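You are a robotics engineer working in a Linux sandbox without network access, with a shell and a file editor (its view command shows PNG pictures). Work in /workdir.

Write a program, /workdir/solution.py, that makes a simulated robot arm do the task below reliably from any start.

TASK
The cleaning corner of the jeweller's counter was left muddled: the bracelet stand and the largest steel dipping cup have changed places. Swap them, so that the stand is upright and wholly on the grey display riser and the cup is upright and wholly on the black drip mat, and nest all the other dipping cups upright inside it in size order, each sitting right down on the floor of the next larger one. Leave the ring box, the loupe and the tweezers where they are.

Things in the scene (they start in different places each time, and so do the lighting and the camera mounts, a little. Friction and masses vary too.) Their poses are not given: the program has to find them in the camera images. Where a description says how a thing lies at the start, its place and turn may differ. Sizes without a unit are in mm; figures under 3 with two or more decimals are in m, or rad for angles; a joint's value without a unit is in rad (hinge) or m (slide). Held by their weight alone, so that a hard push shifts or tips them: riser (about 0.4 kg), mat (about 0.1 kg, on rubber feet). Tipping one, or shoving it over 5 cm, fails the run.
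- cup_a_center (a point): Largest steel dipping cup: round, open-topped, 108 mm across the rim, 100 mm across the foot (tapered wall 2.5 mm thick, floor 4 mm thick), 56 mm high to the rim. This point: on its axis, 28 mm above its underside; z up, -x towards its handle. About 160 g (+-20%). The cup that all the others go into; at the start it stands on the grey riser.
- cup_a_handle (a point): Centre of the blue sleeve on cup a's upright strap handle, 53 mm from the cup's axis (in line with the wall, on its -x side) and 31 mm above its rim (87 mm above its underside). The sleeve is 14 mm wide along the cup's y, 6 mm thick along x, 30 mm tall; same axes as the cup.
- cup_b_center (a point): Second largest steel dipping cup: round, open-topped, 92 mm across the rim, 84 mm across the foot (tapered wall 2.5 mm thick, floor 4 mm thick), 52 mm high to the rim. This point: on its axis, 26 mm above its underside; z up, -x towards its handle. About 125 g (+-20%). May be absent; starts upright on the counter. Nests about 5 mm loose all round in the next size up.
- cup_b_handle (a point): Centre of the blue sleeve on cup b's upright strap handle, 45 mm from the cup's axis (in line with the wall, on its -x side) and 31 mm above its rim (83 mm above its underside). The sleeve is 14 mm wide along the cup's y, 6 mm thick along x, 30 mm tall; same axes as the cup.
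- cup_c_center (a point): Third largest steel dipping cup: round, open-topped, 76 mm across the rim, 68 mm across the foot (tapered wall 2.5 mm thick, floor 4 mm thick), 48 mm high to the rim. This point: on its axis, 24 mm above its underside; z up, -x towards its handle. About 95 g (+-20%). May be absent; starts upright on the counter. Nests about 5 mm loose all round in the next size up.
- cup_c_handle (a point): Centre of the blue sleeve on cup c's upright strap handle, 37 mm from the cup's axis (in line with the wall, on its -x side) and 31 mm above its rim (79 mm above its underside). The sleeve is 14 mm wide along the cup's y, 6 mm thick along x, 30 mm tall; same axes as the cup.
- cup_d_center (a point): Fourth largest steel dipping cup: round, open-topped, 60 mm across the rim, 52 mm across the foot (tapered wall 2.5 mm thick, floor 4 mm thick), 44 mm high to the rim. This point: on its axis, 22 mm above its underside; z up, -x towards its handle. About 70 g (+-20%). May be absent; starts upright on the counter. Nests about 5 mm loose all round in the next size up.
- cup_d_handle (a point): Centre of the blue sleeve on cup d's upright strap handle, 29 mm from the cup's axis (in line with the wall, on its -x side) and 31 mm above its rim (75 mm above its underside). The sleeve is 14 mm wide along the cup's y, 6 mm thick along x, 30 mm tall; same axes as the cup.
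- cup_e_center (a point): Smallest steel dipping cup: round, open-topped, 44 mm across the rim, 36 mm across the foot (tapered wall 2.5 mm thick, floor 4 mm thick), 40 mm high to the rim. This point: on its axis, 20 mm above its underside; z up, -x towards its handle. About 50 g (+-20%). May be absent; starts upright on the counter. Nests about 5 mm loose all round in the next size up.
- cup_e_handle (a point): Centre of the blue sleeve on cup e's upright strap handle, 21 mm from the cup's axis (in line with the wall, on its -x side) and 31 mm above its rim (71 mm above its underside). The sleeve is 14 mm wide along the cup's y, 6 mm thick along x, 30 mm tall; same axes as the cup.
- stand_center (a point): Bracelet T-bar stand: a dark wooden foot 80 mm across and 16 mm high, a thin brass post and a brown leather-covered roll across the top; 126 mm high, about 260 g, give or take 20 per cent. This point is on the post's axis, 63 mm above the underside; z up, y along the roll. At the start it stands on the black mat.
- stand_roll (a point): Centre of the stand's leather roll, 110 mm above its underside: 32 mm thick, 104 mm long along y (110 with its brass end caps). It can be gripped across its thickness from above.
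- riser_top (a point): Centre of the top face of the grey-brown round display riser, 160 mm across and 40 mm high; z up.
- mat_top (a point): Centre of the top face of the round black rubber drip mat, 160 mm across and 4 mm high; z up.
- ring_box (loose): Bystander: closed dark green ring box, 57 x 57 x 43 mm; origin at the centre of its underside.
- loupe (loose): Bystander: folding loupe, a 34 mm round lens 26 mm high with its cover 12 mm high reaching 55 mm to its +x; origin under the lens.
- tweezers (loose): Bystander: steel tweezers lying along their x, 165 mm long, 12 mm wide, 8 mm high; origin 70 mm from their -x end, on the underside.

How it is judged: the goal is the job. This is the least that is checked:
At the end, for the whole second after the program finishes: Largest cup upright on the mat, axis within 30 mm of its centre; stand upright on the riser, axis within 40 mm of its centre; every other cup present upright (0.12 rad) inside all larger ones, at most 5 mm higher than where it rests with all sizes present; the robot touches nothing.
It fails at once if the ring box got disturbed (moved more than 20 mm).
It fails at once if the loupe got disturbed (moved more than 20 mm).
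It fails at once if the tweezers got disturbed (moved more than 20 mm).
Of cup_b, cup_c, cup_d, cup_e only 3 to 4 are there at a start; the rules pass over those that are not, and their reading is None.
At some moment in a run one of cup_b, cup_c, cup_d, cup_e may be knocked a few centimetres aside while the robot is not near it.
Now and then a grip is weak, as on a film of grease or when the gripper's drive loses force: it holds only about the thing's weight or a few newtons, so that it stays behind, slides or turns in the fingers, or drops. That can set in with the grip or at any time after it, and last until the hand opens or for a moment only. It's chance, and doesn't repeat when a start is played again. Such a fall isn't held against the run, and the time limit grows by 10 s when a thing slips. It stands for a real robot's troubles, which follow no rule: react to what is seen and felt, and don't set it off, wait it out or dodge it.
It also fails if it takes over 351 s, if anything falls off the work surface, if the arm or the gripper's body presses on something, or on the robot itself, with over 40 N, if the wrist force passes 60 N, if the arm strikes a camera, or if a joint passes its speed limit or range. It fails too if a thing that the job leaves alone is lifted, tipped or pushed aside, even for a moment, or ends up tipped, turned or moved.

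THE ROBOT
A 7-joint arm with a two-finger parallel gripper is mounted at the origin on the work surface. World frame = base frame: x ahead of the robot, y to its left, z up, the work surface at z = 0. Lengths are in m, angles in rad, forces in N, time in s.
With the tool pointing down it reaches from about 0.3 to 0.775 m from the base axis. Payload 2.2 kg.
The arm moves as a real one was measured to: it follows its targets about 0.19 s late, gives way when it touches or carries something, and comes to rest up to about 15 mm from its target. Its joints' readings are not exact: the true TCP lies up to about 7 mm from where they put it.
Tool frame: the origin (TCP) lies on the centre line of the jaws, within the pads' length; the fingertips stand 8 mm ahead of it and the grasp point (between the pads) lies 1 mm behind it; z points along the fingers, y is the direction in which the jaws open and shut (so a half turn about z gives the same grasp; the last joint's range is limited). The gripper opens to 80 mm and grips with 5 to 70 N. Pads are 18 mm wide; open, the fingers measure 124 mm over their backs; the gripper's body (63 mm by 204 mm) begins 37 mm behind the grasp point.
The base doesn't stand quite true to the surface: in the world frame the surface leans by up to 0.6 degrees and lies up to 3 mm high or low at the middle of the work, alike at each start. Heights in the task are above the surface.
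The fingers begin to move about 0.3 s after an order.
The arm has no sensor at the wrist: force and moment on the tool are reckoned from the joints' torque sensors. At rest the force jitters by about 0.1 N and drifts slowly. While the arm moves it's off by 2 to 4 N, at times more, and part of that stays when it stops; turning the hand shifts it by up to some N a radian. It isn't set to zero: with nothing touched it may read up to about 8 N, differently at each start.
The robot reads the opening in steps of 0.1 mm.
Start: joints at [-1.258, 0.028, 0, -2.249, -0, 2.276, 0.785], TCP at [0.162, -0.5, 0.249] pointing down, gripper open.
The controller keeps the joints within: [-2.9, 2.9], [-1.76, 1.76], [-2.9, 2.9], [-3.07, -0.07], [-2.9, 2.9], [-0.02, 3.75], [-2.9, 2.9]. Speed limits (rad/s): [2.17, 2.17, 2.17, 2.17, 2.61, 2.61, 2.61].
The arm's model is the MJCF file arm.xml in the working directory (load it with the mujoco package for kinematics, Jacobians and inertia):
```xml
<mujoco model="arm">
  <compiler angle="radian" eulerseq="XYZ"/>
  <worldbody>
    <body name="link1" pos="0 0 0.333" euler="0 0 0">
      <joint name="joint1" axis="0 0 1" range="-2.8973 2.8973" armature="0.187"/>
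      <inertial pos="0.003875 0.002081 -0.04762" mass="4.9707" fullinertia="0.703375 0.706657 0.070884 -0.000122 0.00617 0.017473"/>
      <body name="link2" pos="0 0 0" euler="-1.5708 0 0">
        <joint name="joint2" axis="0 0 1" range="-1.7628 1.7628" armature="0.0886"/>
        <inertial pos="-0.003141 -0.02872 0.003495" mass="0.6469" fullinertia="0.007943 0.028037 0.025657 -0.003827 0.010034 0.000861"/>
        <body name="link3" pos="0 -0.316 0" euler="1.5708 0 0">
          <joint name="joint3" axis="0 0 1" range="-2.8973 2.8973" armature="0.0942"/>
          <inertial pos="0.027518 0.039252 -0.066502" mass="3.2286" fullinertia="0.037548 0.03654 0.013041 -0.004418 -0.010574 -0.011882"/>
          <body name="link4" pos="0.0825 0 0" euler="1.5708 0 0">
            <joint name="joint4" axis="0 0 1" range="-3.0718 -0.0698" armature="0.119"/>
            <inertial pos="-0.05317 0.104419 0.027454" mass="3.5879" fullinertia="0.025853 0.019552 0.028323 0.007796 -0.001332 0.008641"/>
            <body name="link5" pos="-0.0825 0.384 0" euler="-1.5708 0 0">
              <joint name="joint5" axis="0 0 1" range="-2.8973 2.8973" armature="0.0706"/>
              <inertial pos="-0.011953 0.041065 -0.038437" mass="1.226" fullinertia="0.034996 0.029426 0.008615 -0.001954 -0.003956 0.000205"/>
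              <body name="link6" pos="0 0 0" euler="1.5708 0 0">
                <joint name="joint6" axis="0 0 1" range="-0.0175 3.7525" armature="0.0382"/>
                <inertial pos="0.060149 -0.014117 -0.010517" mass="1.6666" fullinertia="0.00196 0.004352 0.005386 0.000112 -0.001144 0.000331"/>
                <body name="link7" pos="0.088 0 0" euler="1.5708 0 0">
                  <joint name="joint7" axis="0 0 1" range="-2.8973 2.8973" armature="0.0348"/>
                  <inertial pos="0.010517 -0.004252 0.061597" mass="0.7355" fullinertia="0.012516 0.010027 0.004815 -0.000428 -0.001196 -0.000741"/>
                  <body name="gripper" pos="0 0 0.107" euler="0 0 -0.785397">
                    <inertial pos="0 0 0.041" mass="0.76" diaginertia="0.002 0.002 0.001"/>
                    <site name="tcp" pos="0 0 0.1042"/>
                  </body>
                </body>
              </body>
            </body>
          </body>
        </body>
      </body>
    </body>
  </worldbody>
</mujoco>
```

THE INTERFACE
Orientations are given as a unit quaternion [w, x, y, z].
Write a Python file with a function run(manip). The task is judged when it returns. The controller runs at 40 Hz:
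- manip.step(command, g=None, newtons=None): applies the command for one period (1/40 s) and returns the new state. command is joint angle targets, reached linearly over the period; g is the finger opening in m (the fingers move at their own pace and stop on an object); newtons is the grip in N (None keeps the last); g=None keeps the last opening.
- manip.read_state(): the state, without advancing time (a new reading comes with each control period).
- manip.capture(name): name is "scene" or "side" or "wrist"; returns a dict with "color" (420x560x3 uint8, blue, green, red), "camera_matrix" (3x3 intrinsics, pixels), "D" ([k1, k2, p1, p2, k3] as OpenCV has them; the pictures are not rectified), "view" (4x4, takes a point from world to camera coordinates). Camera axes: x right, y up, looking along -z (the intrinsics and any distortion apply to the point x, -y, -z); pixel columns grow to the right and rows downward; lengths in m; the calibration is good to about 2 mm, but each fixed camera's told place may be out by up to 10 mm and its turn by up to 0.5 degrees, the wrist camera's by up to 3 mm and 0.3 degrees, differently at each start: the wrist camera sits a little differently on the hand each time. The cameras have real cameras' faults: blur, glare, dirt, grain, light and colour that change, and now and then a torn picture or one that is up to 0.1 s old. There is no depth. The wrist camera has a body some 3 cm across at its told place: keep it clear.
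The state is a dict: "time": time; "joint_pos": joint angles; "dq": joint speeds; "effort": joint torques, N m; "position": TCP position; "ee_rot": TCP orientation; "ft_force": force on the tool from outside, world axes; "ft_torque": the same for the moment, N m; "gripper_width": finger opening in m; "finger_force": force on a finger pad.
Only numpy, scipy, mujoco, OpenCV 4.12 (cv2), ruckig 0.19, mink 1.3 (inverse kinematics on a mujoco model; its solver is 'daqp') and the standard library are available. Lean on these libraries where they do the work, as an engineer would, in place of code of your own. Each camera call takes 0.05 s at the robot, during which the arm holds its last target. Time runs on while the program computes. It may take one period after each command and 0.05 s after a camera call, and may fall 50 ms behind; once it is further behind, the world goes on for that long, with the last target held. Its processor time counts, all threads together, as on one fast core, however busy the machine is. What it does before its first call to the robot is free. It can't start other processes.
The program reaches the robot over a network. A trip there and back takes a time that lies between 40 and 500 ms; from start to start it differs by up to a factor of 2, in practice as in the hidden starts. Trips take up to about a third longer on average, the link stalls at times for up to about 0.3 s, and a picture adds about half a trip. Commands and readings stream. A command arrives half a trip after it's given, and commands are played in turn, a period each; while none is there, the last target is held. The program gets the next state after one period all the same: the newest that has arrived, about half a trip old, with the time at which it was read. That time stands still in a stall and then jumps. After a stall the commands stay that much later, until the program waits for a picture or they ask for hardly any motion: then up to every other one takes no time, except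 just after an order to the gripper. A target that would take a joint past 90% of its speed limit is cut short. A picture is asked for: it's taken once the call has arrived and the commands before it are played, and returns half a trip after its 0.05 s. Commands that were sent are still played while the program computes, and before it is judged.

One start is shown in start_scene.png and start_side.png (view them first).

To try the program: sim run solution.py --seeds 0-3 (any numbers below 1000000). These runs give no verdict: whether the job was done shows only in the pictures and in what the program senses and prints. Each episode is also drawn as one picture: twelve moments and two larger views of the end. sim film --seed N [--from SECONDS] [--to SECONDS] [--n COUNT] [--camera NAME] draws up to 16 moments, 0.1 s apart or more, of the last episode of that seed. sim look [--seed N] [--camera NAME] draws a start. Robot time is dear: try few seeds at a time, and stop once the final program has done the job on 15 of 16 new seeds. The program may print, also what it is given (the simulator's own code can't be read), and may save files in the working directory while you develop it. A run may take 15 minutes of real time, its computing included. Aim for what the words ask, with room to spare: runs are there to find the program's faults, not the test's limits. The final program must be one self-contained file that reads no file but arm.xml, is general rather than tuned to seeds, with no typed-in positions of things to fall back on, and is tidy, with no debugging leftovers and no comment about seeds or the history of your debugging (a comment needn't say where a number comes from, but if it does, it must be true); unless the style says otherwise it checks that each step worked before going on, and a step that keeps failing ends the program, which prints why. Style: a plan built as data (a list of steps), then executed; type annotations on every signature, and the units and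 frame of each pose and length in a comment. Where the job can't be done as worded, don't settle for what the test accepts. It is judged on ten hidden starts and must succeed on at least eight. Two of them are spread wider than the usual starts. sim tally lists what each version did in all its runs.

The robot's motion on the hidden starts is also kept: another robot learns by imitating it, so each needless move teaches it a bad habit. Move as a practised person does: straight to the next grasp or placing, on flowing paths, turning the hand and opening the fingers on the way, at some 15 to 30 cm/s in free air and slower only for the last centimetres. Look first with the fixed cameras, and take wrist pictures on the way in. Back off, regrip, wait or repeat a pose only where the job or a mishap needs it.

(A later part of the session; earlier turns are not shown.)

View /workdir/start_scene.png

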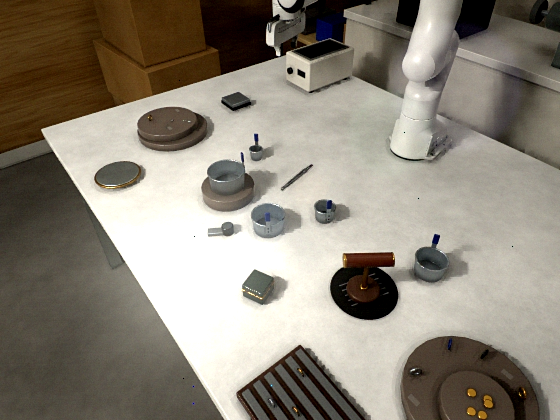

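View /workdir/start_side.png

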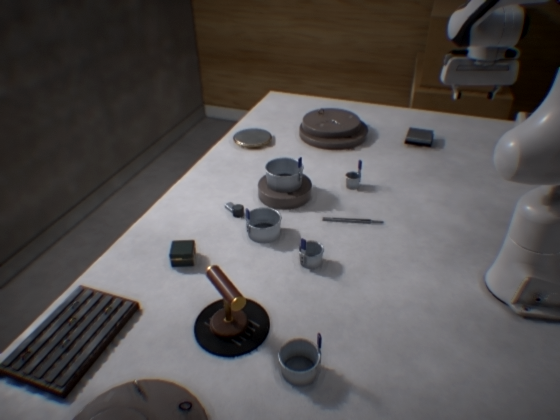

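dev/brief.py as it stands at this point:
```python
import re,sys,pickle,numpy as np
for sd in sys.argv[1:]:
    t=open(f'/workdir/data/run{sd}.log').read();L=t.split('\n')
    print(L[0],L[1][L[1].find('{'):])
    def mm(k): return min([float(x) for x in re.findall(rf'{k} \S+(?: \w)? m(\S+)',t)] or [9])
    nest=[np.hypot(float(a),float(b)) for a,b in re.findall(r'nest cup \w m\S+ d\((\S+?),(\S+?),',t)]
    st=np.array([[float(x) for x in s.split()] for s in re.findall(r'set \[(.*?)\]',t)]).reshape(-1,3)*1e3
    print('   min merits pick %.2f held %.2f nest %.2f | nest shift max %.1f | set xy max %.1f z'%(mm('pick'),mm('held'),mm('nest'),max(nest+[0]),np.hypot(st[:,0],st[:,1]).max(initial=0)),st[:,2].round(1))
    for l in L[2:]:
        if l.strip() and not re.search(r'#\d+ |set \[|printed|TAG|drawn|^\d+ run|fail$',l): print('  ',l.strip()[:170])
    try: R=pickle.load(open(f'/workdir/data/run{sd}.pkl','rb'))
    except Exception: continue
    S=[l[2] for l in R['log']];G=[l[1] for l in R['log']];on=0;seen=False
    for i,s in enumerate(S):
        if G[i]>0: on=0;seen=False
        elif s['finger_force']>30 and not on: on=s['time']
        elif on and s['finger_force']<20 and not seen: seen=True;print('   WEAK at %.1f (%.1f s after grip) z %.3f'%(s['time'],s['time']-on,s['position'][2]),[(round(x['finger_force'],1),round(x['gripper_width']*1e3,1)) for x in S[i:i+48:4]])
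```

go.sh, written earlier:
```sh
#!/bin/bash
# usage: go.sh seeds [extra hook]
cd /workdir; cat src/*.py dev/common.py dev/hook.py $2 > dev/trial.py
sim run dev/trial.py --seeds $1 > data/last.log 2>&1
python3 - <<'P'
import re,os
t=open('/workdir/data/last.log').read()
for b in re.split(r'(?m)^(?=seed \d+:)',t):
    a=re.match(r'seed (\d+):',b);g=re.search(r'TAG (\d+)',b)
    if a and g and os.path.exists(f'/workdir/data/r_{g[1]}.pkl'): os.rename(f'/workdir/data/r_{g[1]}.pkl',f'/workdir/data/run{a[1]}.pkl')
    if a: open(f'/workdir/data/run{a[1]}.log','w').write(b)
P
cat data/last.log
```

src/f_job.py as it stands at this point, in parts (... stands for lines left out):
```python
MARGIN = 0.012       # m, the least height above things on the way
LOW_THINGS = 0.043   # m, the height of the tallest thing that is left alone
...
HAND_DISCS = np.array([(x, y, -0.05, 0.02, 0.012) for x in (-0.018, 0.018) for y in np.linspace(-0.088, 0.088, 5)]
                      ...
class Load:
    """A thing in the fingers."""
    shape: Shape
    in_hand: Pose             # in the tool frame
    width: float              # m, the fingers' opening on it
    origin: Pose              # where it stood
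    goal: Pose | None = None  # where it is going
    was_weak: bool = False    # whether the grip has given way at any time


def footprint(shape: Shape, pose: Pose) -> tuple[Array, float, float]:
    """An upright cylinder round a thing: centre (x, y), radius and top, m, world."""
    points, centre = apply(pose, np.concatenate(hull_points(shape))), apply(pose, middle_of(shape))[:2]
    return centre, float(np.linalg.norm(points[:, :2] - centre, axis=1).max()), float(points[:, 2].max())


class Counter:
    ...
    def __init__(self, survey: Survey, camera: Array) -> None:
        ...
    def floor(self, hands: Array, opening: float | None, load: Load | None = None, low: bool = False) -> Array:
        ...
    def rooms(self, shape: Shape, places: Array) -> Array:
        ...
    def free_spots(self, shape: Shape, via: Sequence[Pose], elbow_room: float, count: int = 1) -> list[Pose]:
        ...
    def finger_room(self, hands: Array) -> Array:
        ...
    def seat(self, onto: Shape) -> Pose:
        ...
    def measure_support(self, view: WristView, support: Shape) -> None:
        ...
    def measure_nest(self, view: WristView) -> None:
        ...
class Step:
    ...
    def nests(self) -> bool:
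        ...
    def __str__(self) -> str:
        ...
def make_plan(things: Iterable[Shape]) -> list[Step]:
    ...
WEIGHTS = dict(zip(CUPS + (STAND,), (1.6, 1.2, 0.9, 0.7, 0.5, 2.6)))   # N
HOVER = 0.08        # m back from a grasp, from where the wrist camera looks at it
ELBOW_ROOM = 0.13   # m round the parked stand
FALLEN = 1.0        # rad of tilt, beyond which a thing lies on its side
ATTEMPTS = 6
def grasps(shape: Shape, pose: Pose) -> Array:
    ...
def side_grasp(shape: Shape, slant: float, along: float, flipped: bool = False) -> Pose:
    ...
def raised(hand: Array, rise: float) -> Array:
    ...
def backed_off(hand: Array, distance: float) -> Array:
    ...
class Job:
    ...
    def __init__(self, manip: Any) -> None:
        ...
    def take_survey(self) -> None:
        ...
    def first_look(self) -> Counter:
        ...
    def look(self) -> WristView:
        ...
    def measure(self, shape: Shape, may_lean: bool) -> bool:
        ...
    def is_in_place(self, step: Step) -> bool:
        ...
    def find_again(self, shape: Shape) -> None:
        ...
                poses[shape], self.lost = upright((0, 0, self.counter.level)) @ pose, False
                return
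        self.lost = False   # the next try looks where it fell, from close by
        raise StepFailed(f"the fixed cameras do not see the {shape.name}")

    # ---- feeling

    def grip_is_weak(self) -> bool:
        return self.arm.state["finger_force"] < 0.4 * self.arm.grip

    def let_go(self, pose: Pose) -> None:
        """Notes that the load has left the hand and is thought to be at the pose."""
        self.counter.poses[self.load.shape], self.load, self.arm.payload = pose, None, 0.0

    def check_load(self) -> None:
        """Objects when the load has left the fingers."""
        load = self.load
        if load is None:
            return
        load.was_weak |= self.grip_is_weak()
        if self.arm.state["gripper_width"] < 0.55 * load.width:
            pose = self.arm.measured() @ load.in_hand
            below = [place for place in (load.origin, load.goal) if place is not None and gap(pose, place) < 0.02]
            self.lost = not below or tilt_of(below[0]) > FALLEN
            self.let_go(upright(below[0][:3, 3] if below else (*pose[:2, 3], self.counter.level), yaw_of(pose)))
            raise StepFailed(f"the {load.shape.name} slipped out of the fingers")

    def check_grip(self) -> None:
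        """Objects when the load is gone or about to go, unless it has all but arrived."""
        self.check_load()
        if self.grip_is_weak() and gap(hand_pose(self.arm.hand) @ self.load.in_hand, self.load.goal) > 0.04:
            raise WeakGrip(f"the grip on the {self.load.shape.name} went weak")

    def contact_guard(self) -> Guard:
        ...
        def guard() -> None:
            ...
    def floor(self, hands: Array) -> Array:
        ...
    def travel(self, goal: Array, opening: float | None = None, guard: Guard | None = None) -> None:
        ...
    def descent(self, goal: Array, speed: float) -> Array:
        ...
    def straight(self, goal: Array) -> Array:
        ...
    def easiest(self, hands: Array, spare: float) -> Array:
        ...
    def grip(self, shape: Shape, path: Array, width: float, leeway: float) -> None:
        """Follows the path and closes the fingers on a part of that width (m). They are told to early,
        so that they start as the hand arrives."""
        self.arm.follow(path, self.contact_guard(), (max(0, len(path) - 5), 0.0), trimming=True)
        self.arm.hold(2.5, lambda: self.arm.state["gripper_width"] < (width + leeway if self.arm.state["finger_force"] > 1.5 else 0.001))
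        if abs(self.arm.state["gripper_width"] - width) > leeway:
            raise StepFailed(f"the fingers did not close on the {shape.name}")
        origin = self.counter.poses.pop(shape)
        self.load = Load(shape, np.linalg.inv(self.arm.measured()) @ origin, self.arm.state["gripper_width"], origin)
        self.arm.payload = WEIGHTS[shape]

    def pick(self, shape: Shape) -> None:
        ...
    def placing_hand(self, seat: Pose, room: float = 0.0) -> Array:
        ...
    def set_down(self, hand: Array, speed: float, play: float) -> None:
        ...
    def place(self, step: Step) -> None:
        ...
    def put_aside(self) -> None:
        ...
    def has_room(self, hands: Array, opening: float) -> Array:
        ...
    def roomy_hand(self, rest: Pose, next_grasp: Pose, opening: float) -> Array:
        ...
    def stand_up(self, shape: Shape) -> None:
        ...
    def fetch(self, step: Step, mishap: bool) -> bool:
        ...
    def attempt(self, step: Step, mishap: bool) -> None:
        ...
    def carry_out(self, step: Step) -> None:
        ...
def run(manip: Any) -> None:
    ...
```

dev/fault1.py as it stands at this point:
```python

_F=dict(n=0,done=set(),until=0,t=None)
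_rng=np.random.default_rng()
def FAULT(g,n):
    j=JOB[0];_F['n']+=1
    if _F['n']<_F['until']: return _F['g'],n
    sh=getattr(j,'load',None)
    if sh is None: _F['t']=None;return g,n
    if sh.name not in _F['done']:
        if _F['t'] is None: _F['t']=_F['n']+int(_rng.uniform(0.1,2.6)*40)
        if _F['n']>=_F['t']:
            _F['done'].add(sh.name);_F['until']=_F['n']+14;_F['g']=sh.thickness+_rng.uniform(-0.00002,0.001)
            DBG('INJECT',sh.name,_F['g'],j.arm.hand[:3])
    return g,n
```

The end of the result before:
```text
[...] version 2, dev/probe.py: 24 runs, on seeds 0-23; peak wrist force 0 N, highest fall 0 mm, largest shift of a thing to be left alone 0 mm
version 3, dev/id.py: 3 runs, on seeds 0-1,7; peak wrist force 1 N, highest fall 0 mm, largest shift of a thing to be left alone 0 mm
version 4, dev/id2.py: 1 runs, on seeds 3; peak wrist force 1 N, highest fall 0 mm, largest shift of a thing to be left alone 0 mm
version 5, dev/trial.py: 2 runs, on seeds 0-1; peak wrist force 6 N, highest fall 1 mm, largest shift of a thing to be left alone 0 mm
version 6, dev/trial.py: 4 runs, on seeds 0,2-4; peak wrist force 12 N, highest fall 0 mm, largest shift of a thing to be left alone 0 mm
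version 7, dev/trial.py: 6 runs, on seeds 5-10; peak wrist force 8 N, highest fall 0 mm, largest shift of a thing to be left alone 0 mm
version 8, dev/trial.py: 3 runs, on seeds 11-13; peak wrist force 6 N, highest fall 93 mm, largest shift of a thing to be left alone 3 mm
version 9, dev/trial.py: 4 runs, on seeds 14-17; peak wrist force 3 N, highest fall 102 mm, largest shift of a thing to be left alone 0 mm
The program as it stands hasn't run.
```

```bash
cd /workdir; dev/go.sh 18-20 >/dev/null; python3 dev/brief.py 18 19 20; cat data/run18.log | head -80; cat dev/t2.py dev/common.py dev/sub.py
```

```text
seed 18: ran (95.88 s, 2.93 s of it while the program computed) {'wrist_N': 5.57, 'joint_speed': 0.56}
   min merits pick 0.34 held 0.29 nest 0.47 | nest shift max 4.7 | set xy max 3.4 z [ 0.3  4.4 -1.3  0.8  3.1 -1.4  7.  -1.2  1.7]
   1.5 survey [('cup b', 0.85), ('cup e', 0.81), ('cup c', 0.76), ('cup d', 0.7)]
   cup e to cup a: the grip on the cup e went weak.
   cup e to cup a: the grip on the cup e went weak.
   73.4 versus 0.4193
   73.4 done? [-0.1518  0.0335 -0.0238] 0.0
   82.2 done? [0.0014 0.0003 0.0013] 0.0
   93.6 done? [ 0.0008 -0.0013 -0.0014] 0.0
   Done.
   WEAK at 63.5 (0.2 s after grip) z 0.077 [(16.6, 5.9), (13.8, 5.9), (13.7, 5.9), (13.7, 5.9), (13.7, 5.9), (13.7, 5.9), (13.7, 5.9), (13.7, 5.9), (13.7, 5.9), (13.7, 5.9), (13.7, 5.9), (13.7, 5.9)]
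   WEAK at 67.2 (1.2 s after grip) z 0.134 [(5.5, 5.9), (40.0, 5.8), (40.0, 5.8), (40.0, 5.8), (40.0, 5.8), (40.0, 5.8), (40.0, 5.8), (40.0, 5.8), (40.0, 5.8), (40.0, 5.8), (40.0, 5.8), (40.0, 5.8)]
seed 19: ran (88.91 s, 2.62 s of it while the program computed) {'wrist_N': 4.93, 'joint_speed': 0.57}
   min merits pick 0.36 held 0.32 nest 0.45 | nest shift max 4.2 | set xy max 2.2 z [ 0.8  1.1 -1.6 -0.   1.   2.4  1.1 -3.7]
   1.6 survey [('cup e', 0.87), ('cup d', 0.86), ('cup b', 0.8), ('cup c', 0.76)]
   cup b to cup a: the grip on the cup b went weak.
   36.0 versus 0.3951
   36.0 done? [-0.3453 -0.4658 -0.016 ] 0.0658
   76.3 done? [ 0.0045 -0.0008 -0.0019] 0.0
   86.8 done? [ 0.0018 -0.0078 -0.0036] 0.0
   Done.
   WEAK at 30.4 (1.3 s after grip) z 0.218 [(16.9, 5.9), (12.6, 5.9), (40.0, 5.8), (40.0, 5.8), (40.0, 5.8), (40.0, 5.8), (40.0, 5.8), (40.0, 5.8), (40.0, 5.8), (40.0, 5.8), (40.0, 5.8), (40.0, 5.8)]
seed 20: ran (83.62 s, 2.2 s of it while the program computed) {'wrist_N': 6.17, 'joint_speed': 0.57}
   min merits pick 0.45 held 0.27 nest 0.53 | nest shift max 3.0 | set xy max 1.5 z [-1.1  2.8  0.7 -0.4 -0.4 -0.5  1.8]
   1.8 survey [('cup d', 0.89), ('cup e', 0.87), ('cup c', 0.84), ('cup b', 0.74)]
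   69.7 done? [ 0.0005  0.001  -0.0017] 0.0
   81.3 done? [ 0.0009 -0.0016 -0.0018] 0.0
   Done.
seed 18: ran (95.88 s, 2.93 s of it while the program computed)
  peaks (forces smoothed over 0.04 s; joint_speed as a share of its limit): {'wrist_N': 5.57, 'joint_speed': 0.56}
  printed:
    1.5 survey [('cup b', 0.85), ('cup e', 0.81), ('cup c', 0.76), ('cup d', 0.7)]
    6.5 #3 support mat m0.70 d(6.0,6.3,-8.7) r(0.000,0.000,0.000) z8.7
    6.5 #3 pick stand m0.55 d(4.0,3.2,0.7) r(0.000,-0.000,0.010) z12.0
    11.7 #4 held stand m0.53 d(0.2,-2.7,-5.3) r(0.022,0.011,0.000) z85.9
    13.4 set [-0.0003 -0.0001  0.0003] 0.001
    16.5 #5 support riser m0.44 d(24.1,-8.3,6.1) r(0.000,0.000,0.000) z2.7
    16.5 #5 pick cup a m0.51 d(24.4,-6.5,0.4) r(-0.000,0.000,0.112) z45.4
    22.3 #6 held cup a m0.29 d(3.1,-0.7,-0.9) r(0.002,0.006,0.000) z97.4
    24.1 set [ 0.0008 -0.0001  0.0044] 0.0025
    28.7 #7 pick cup b m0.46 d(32.0,2.0,2.4) r(0.000,0.000,0.112) z3.2
    35.4 #8 held cup b m0.30 d(0.5,-0.2,2.3) r(-0.000,-0.018,0.000) z139.6
    35.4 #8 nest cup a m0.55 d(2.9,-0.7,0.0) r(0.000,0.000,0.000) z14.9
    37.5 set [-0.0002 -0.0007 -0.0013] 0.0009
    40.4 #9 pick cup c m0.47 d(-40.5,27.9,-0.6) r(0.000,0.000,-0.068) z6.1
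    45.2 #10 held cup c m0.34 d(-2.3,-1.4,-1.9) r(0.015,-0.004,0.000) z144.3
    45.3 #10 nest cup a m0.56 d(-1.1,-0.1,-0.0) r(0.000,0.000,0.000) z14.9
    45.3 #10 nest cup b m0.48 d(0.8,2.2,0.0) r(0.000,0.000,0.000) z18.3
    47.5 set [ 0.001  -0.001   0.0008] 0.0011
    50.6 #11 pick cup d m0.43 d(7.7,1.7,-1.7) r(-0.000,-0.000,0.037) z7.4
    55.2 #12 held cup d m0.40 d(-0.3,-0.7,-2.6) r(0.003,-0.004,-0.000) z143.4
    55.3 #12 nest cup a m0.55 d(0.3,-2.2,0.0) r(0.000,0.000,0.000) z14.9
    55.3 #12 nest cup b m0.47 d(0.4,-3.0,0.0) r(0.000,0.000,0.000) z18.3
    55.3 #12 nest cup c m0.50 d(2.1,-4.2,0.0) r(0.000,0.000,0.000) z22.7
    57.4 set [ 0.0021 -0.0008  0.0031] 0.0038
    61.1 #13 pick cup e m0.41 d(-1.6,4.4,-4.1) r(-0.000,-0.000,0.022) z9.8
    64.6 set [ 0.0014 -0.0014 -0.0014] 0.0022
    cup e to cup a: the grip on the cup e went weak.
    65.0 fail
    70.8 set [0.002  0.0028 0.007 ] 0.0061
    cup e to cup a: the grip on the cup e went weak.
    71.3 fail
    73.4 #14 lean cup e m0.42 d(-2.7,-0.7,2.9) r(-0.010,-0.029,0.102) z6.3
    73.4 versus 0.4193
    73.4 #14 pick cup e m0.42 d(-0.7,-0.4,0.7) r(-0.000,-0.000,0.022) z8.5
    73.4 done? [-0.1518  0.0335 -0.0238] 0.0
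    78.0 #15 held cup e m0.32 d(0.8,-1.0,-1.0) r(0.003,-0.002,0.000) z143.1
    78.1 #15 nest cup a m0.59 d(-0.1,-2.4,-0.0) r(0.000,0.000,0.000) z14.9
    78.1 #15 nest cup b m0.54 d(-0.9,-2.6,-0.0) r(0.000,0.000,0.000) z18.3
    78.1 #15 nest cup c m0.56 d(-1.1,-1.8,-0.0) r(0.000,0.000,0.000) z22.7
    78.1 #15 nest cup d m0.53 d(-1.8,1.1,0.0) r(0.000,0.000,0.000) z28.2
    80.2 set [-0.0007 -0.0012 -0.0012] 0.0012
    82.2 #16 pick cup e m0.34 d(0.9,2.4,-1.9) r(0.000,0.001,-0.143) z33.6
    82.2 done? [0.0014 0.0003 0.0013] 0.0
    84.9 #17 pick stand m0.61 d(-3.4,-3.5,0.9) r(-0.000,0.000,0.010) z5.0
    90.2 #18 held stand m0.47 d(1.0,-1.6,-2.4) r(0.010,-0.012,0.000) z94.2
    91.6 set [0.0005 0.0002 0.0017] 0.0007
    93.6 #19 pick stand m0.54 d(-1.3,-0.7,2.3) r(0.000,-0.000,0.030) z44.0
    93.6 done? [ 0.0008 -0.0013 -0.0014] 0.0
    Done.
    TAG 4306132
exec(''.join(open(f).read() for f in('src/a_head.py','src/b_vision.py','src/c_survey.py','dev/common.py')))
def DBG(m,r,a,s): print(f'mat {m.merit:.2f} ris {r.merit:.2f} a {a.merit:.2f} st {s:.2f} |',end=' ')
def DBG2(c,al):
    for x in c:
        riv=max([y.merit for y in al if y is not x and gap(y.pose,x.pose)<.03]+[0])
        print(f'{x.shape.name[-1]} {x.merit:.2f}(h{x.handle:.2f} r{riv:.2f})',end=' ')
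    print('junk %.2f'%max(y.merit for y in al if all(gap(y.pose,x.pose)>.05 for x in c if x.merit>.5)),end=' ')
ims=[];ms=[];A=[]
for s in range(24):
    d=pickle.load(open(f'data/f{s}.pkl','rb'));print(s,end=' ')
    t=time.process_time();sv=Survey();sv.load([d[n][int(sys.argv[1])] for n in FIXED_CAMERAS])
    try: th=find_things(sv)
    except StepFailed as e: print(e);continue
    print('%.2f'%(time.process_time()-t))
    img=show(sv.pictures[0],2)
    for sh,p in th.items(): draw(img,sv.pictures[0],full(sh),p,(0,0,255),2);A.append(p[:2,3])
    ims.append(img[180:680,300:940]); ms.append(np.hstack(sv.masks)[::2,::2]*255)
cv2.imwrite('pics/t0.png',tile(ims[:12],3));cv2.imwrite('pics/t1.png',tile(ims[12:],3));cv2.imwrite('pics/t2.png',tile(ms,3))
A=np.array(A);print(A.min(0),A.max(0),np.hypot(*A.T).min(),np.hypot(*A.T).max())
import pickle,time,sys,glob
def draw(img,pic,outline,pose,col,k=1):
    m,n,w,o=pic.segments(outline,pose[None])
    for p,nn,ww,oo in zip(m[0],n[0],w[0],o[0]):
        if ww>0 and abs(p).max()<3000:
            t=np.array([nn[1],-nn[0]])*ww/2
            f=lambda q:tuple((((q+.5)*k-.5)*16).astype(int))
            cv2.line(img,f(p-t),f(p+t),col,1,cv2.LINE_AA,4)
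def show(pic,k=1): return cv2.resize(np.clip(pic.colour*200,0,255).astype(np.uint8),None,fx=k,fy=k)
def tile(ims,n):
    ims=list(ims)
    while len(ims)%n: ims.append(ims[0]*0)
    return np.vstack([np.hstack(ims[i:i+n]) for i in range(0,len(ims),n)])
def full(sh): return joined(body_outline(sh),sleeve_outline(sh)) if sh.is_cup else joined(body_outline(sh),roll_outline()) if sh is STAND else body_outline(sh)
def plot(series,path,W=1800,H=220):
    rows=[]
    for name,t,ys in series:
        im=np.full((H,W,3),255,np.uint8);ys=np.array(ys,float).reshape(len(t),-1);lo,hi=ys.min(),ys.max()+1e-9;t=np.array(t)
        X=lambda t_:(t_-t[0])/(t[-1]-t[0])*(W-1)
        for k in range(int(t[0])+1,int(t[-1])+1): cv2.line(im,(int(X(k)),0),(int(X(k)),H),(235,)*3);cv2.putText(im,str(k),(int(X(k)),H-3),0,.3,(0,0,0))
        y0=int(H-5-(0-lo)/(hi-lo)*(H-10));cv2.line(im,(0,y0),(W,y0),(150,)*3)
        for y,c in zip(ys.T,[(0,0,255),(0,160,0),(255,0,0),(0,0,0),(200,0,200),(0,180,220),(200,200,0)]):
            cv2.polylines(im,[np.c_[X(t),H-5-(y-lo)/(hi-lo)*(H-10)].astype(np.int32)],False,c,1,cv2.LINE_AA)
        cv2.putText(im,f'{name} [{lo:.4g},{hi:.4g}]',(5,15),0,.5,(0,0,0));cv2.line(im,(0,H-1),(W,H-1),(0,0,0));rows.append(im)
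    cv2.imwrite(path,np.vstack(rows))
def sub(f,*pairs):
    s=open(f).read()
    for a,b in zip(pairs[::2],pairs[1::2]):
        assert a in s,(f,a);s=s.replace(a,b)
    open(f,'w').write(s)
def between(f,a,b,new):
    s=open(f).read();i=s.index(a);j=s.index(b,i) if b else len(s)
    open(f,'w').write(s[:i]+new+s[j:])
```

```bash
cd /workdir; python3 - <<'P'
exec(open('dev/sub.py').read())
sub('src/f_job.py',
'''    was_weak: bool = False    # whether the grip has given way at any time
''','''    was_weak: bool = False    # whether the grip has given way at any time
    firm_at: float = 0.0      # s, when the grip was last felt to be firm
''',
'''        load.was_weak |= self.grip_is_weak()
''','''        if self.arm.state["finger_force"] < 0.4 * self.arm.grip:
            load.was_weak = True
        else:
            load.firm_at = self.arm.state["time"]
''',
'''    def grip_is_weak(self) -> bool:
        return self.arm.state["finger_force"] < 0.4 * self.arm.grip

''','',
'''        """Objects when the load is gone or about to go, unless it has all but arrived."""
        self.check_load()
        if self.grip_is_weak() and gap(hand_pose(self.arm.hand) @ self.load.in_hand, self.load.goal) > 0.04:
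            raise WeakGrip(f"the grip on the {self.load.shape.name} went weak")
''','''        """Objects when the load is gone, or when the grip is weak: at once while the load has hardly left its
        place, not for a mere flicker on the way, and not at all when it has all but arrived."""
        self.check_load()
        load = self.load
        lifted = np.linalg.norm((self.arm.measured() @ load.in_hand - load.origin)[:3, 3]) > 0.01
        arrived = gap(hand_pose(self.arm.hand) @ load.in_hand, load.goal) < 0.04
        if self.arm.state["time"] - load.firm_at > 0.3 * lifted and not arrived:
            raise WeakGrip(f"the grip on the {load.shape.name} went weak")
''',
'''self.arm.state["gripper_width"], origin)
''','''self.arm.state["gripper_width"], origin,
                         firm_at=self.arm.state["time"])
''')
sub('dev/fault1.py',"sh=getattr(j,'load',None)","sh=getattr(j,'load',None);sh=sh and sh.shape")
P
cat > dev/t2.py <<'P'
exec(''.join(open(f).read() for f in('src/a_head.py','src/b_vision.py','src/c_survey.py','dev/common.py')))
def DBG(k,a): print(a,end=' ')
A=[]
for s in range(24):
    d=pickle.load(open(f'data/f{s}.pkl','rb'));print(s,end=' ')
    t=time.process_time();sv=Survey();sv.load([d[n][int(sys.argv[1])] for n in FIXED_CAMERAS])
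    try: th,db=find_things(sv)
    except StepFailed as e: print(e);continue
    print('%.2f'%(time.process_time()-t))
    A+=[p[:2,3] for p in th.values()]
A=np.array(A);print(A.min(0),A.max(0),np.hypot(*A.T).min(),np.hypot(*A.T).max())
P
python3 dev/t2.py 0 & python3 dev/t2.py 1 > /tmp/b; wait; cat /tmp/b; python3 - <<'P'
import pickle
R=pickle.load(open('/workdir/data/run20.pkl','rb'))
S=[l[2] for l in R['log']];G=[l[1] for l in R['log']]
i=next(i for i,s in enumerate(S) if s['finger_force']>1)
for k in range(len(S)):
    if S[k]['finger_force']>1 and S[k-1]['finger_force']<=1: print([(round(s['finger_force'],1),round(s['gripper_width']*1e3,1)) for s in S[k-1:k+10]])
P
```

```text
0 [('cup b', 0.83), ('cup d', 0.8), ('cup c', 0.71), ('cup e', 0.19)] 2.94
1 [('cup e', 0.88), ('cup d', 0.81), ('cup c', 0.81), ('cup b', 0.77)] 3.11
2 [('cup e', 0.93), ('cup b', 0.85), ('cup d', 0.84), ('cup c', 0.35)] 3.31
3 [('cup b', 0.98), ('cup c', 0.9), ('cup e', 0.9), ('cup d', 0.85)] 3.33
4 [('cup c', 0.94), ('cup d', 0.87), ('cup e', 0.86), ('cup b', 0.3)] 3.23
5 [('cup d', 0.91), ('cup b', 0.83), ('cup c', 0.81), ('cup e', 0.29)] 3.01
6 [('cup c', 0.95), ('cup b', 0.88), ('cup d', 0.86), ('cup e', 0.68)] 3.01
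7 [('cup c', 0.9), ('cup b', 0.87), ('cup e', 0.83), ('cup d', 0.27)] 3.22
8 [('cup d', 0.86), ('cup b', 0.77), ('cup c', 0.73), ('cup e', 0.22)] 3.10
9 [('cup e', 0.82), ('cup c', 0.73), ('cup d', 0.61), ('cup b', 0.27)] 3.00
10 [('cup d', 0.92), ('cup b', 0.76), ('cup e', 0.68), ('cup c', 0.34)] 3.11
11 [('cup d', 0.84), ('cup c', 0.75), ('cup b', 0.74), ('cup e', 0.69)] 3.34
12 [('cup d', 0.87), ('cup c', 0.83), ('cup b', 0.74), ('cup e', 0.52)] 3.14
13 [('cup b', 0.82), ('cup c', 0.81), ('cup d', 0.72), ('cup e', 0.33)] 2.60
14 [('cup b', 0.86), ('cup e', 0.82), ('cup c', 0.79), ('cup d', 0.65)] 2.35
15 [('cup b', 0.75), ('cup d', 0.75), ('cup c', 0.71), ('cup e', 0.21)] 2.58
16 [('cup d', 0.83), ('cup b', 0.75), ('cup c', 0.68), ('cup e', 0.66)] 2.79
17 [('cup e', 1.01), ('cup d', 0.85), ('cup b', 0.85), ('cup c', 0.31)] 2.98
18 [('cup b', 0.82), ('cup e', 0.81), ('cup c', 0.77), ('cup d', 0.74)] 3.42
19 [('cup d', 0.86), ('cup e', 0.86), ('cup b', 0.81), ('cup c', 0.78)] 3.41
20 [('cup d', 0.89), ('cup e', 0.86), ('cup c', 0.84), ('cup b', 0.74)] 3.28
21 [('cup e', 0.87), ('cup c', 0.87), ('cup d', 0.83), ('cup b', 0.79)] 3.16
22 [('cup c', 1.01), ('cup d', 0.94), ('cup b', 0.87), ('cup e', 0.87)] 3.49
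23 [('cup e', 0.87), ('cup d', 0.8), ('cup b', 0.63), ('cup c', 0.33)] 2.78
[ 0.2972807  -0.40053668] [0.71778977 0.44039696] 0.432902125460821 0.7242574898658206
0 [('cup b', 0.82), ('cup d', 0.81), ('cup c', 0.68), ('cup e', 0.18)] 2.95
1 [('cup e', 0.9), ('cup d', 0.82), ('cup c', 0.81), ('cup b', 0.76)] 3.14
2 [('cup e', 0.92), ('cup b', 0.85), ('cup d', 0.84), ('cup c', 0.35)] 3.26
3 [('cup b', 0.97), ('cup c', 0.91), ('cup e', 0.9), ('cup d', 0.86)] 3.01
4 [('cup c', 0.93), ('cup d', 0.85), ('cup e', 0.84), ('cup b', 0.29)] 3.19
5 [('cup d', 0.88), ('cup b', 0.82), ('cup c', 0.77), ('cup e', 0.28)] 2.41
6 [('cup c', 0.93), ('cup d', 0.89), ('cup b', 0.8), ('cup e', 0.67)] 2.56
7 [('cup c', 0.9), ('cup b', 0.88), ('cup e', 0.83), ('cup d', 0.27)] 3.23
8 [('cup d', 0.85), ('cup b', 0.77), ('cup c', 0.73), ('cup e', 0.23)] 3.01
9 [('cup e', 0.81), ('cup c', 0.73), ('cup d', 0.61), ('cup b', 0.26)] 2.46
10 [('cup d', 0.83), ('cup b', 0.75), ('cup e', 0.65), ('cup c', 0.33)] 2.73
11 [('cup d', 0.82), ('cup b', 0.77), ('cup c', 0.76), ('cup e', 0.68)] 3.28
12 [('cup d', 0.85), ('cup c', 0.82), ('cup b', 0.76), ('cup e', 0.49)] 3.17
13 [('cup b', 0.83), ('cup c', 0.79), ('cup d', 0.72), ('cup e', 0.33)] 3.11
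14 [('cup b', 0.86), ('cup e', 0.82), ('cup c', 0.76), ('cup d', 0.68)] 2.60
15 [('cup b', 0.74), ('cup c', 0.72), ('cup d', 0.67), ('cup e', 0.21)] 2.14
16 [('cup d', 0.84), ('cup b', 0.76), ('cup c', 0.68), ('cup e', 0.64)] 3.00
17 [('cup e', 1.0), ('cup b', 0.85), ('cup d', 0.76), ('cup c', 0.31)] 2.97
18 [('cup b', 0.85), ('cup e', 0.8), ('cup c', 0.77), ('cup d', 0.7)] 3.14
19 [('cup e', 0.86), ('cup d', 0.86), ('cup b', 0.81), ('cup c', 0.78)] 2.86
20 [('cup d', 0.94), ('cup e', 0.84), ('cup c', 0.83), ('cup b', 0.78)] 3.32
21 [('cup e', 0.87), ('cup c', 0.87), ('cup d', 0.83), ('cup b', 0.78)] 3.42
22 [('cup c', 1.01), ('cup d', 0.94), ('cup b', 0.87), ('cup e', 0.87)] 3.55
23 [('cup e', 0.88), ('cup d', 0.8), ('cup b', 0.64), ('cup c', 0.34)] 3.31
[ 0.29746233 -0.3993125 ] [0.71723155 0.4403046 ] 0.4329099148125393 0.7242626945917328
[(0.7, 32.3), (40.0, 31.2), (40.0, 31.2), (40.0, 31.2), (40.0, 31.2), (40.0, 31.2), (40.0, 31.2), (40.0, 31.2), (40.0, 31.2), (40.0, 31.2), (40.0, 31.2)]
[(0.0, 8.6), (1.1, 6.2), (40.0, 5.8), (40.0, 5.8), (40.0, 5.8), (40.0, 5.8), (40.0, 5.8), (40.0, 5.8), (40.0, 5.8), (40.0, 5.8), (40.0, 5.8)]
[(0.0, 7.8), (40.2, 5.8), (40.2, 5.8), (40.2, 5.8), (40.2, 5.8), (40.2, 5.8), (40.2, 5.8), (40.2, 5.8), (40.0, 5.8), (40.0, 5.8), (40.0, 5.8)]
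[(0.7, 6.2), (40.0, 5.8), (40.0, 5.8), (40.0, 5.8), (40.0, 5.8), (40.0, 5.8), (40.0, 5.8), (40.0, 5.8), (40.0, 5.8), (40.0, 5.8), (40.0, 5.8)]
[(0.1, 7.1), (40.0, 5.8), (40.0, 5.8), (40.0, 5.8), (40.0, 5.8), (40.0, 5.8), (40.0, 5.8), (40.0, 5.8), (40.0, 5.8), (40.0, 5.8), (40.0, 5.8)]
[(0.1, 7.8), (39.8, 5.6), (39.8, 5.6), (39.8, 5.6), (39.8, 5.6), (39.8, 5.6), (39.8, 5.6), (39.8, 5.6), (39.8, 5.6), (39.8, 5.6), (39.8, 5.6)]
[(0.0, 33.8), (27.4, 31.4), (40.0, 31.2), (40.0, 31.2), (40.0, 31.2), (40.0, 31.2), (40.0, 31.2), (40.0, 31.2), (40.0, 31.2), (40.0, 31.2), (40.0, 31.2)]
```

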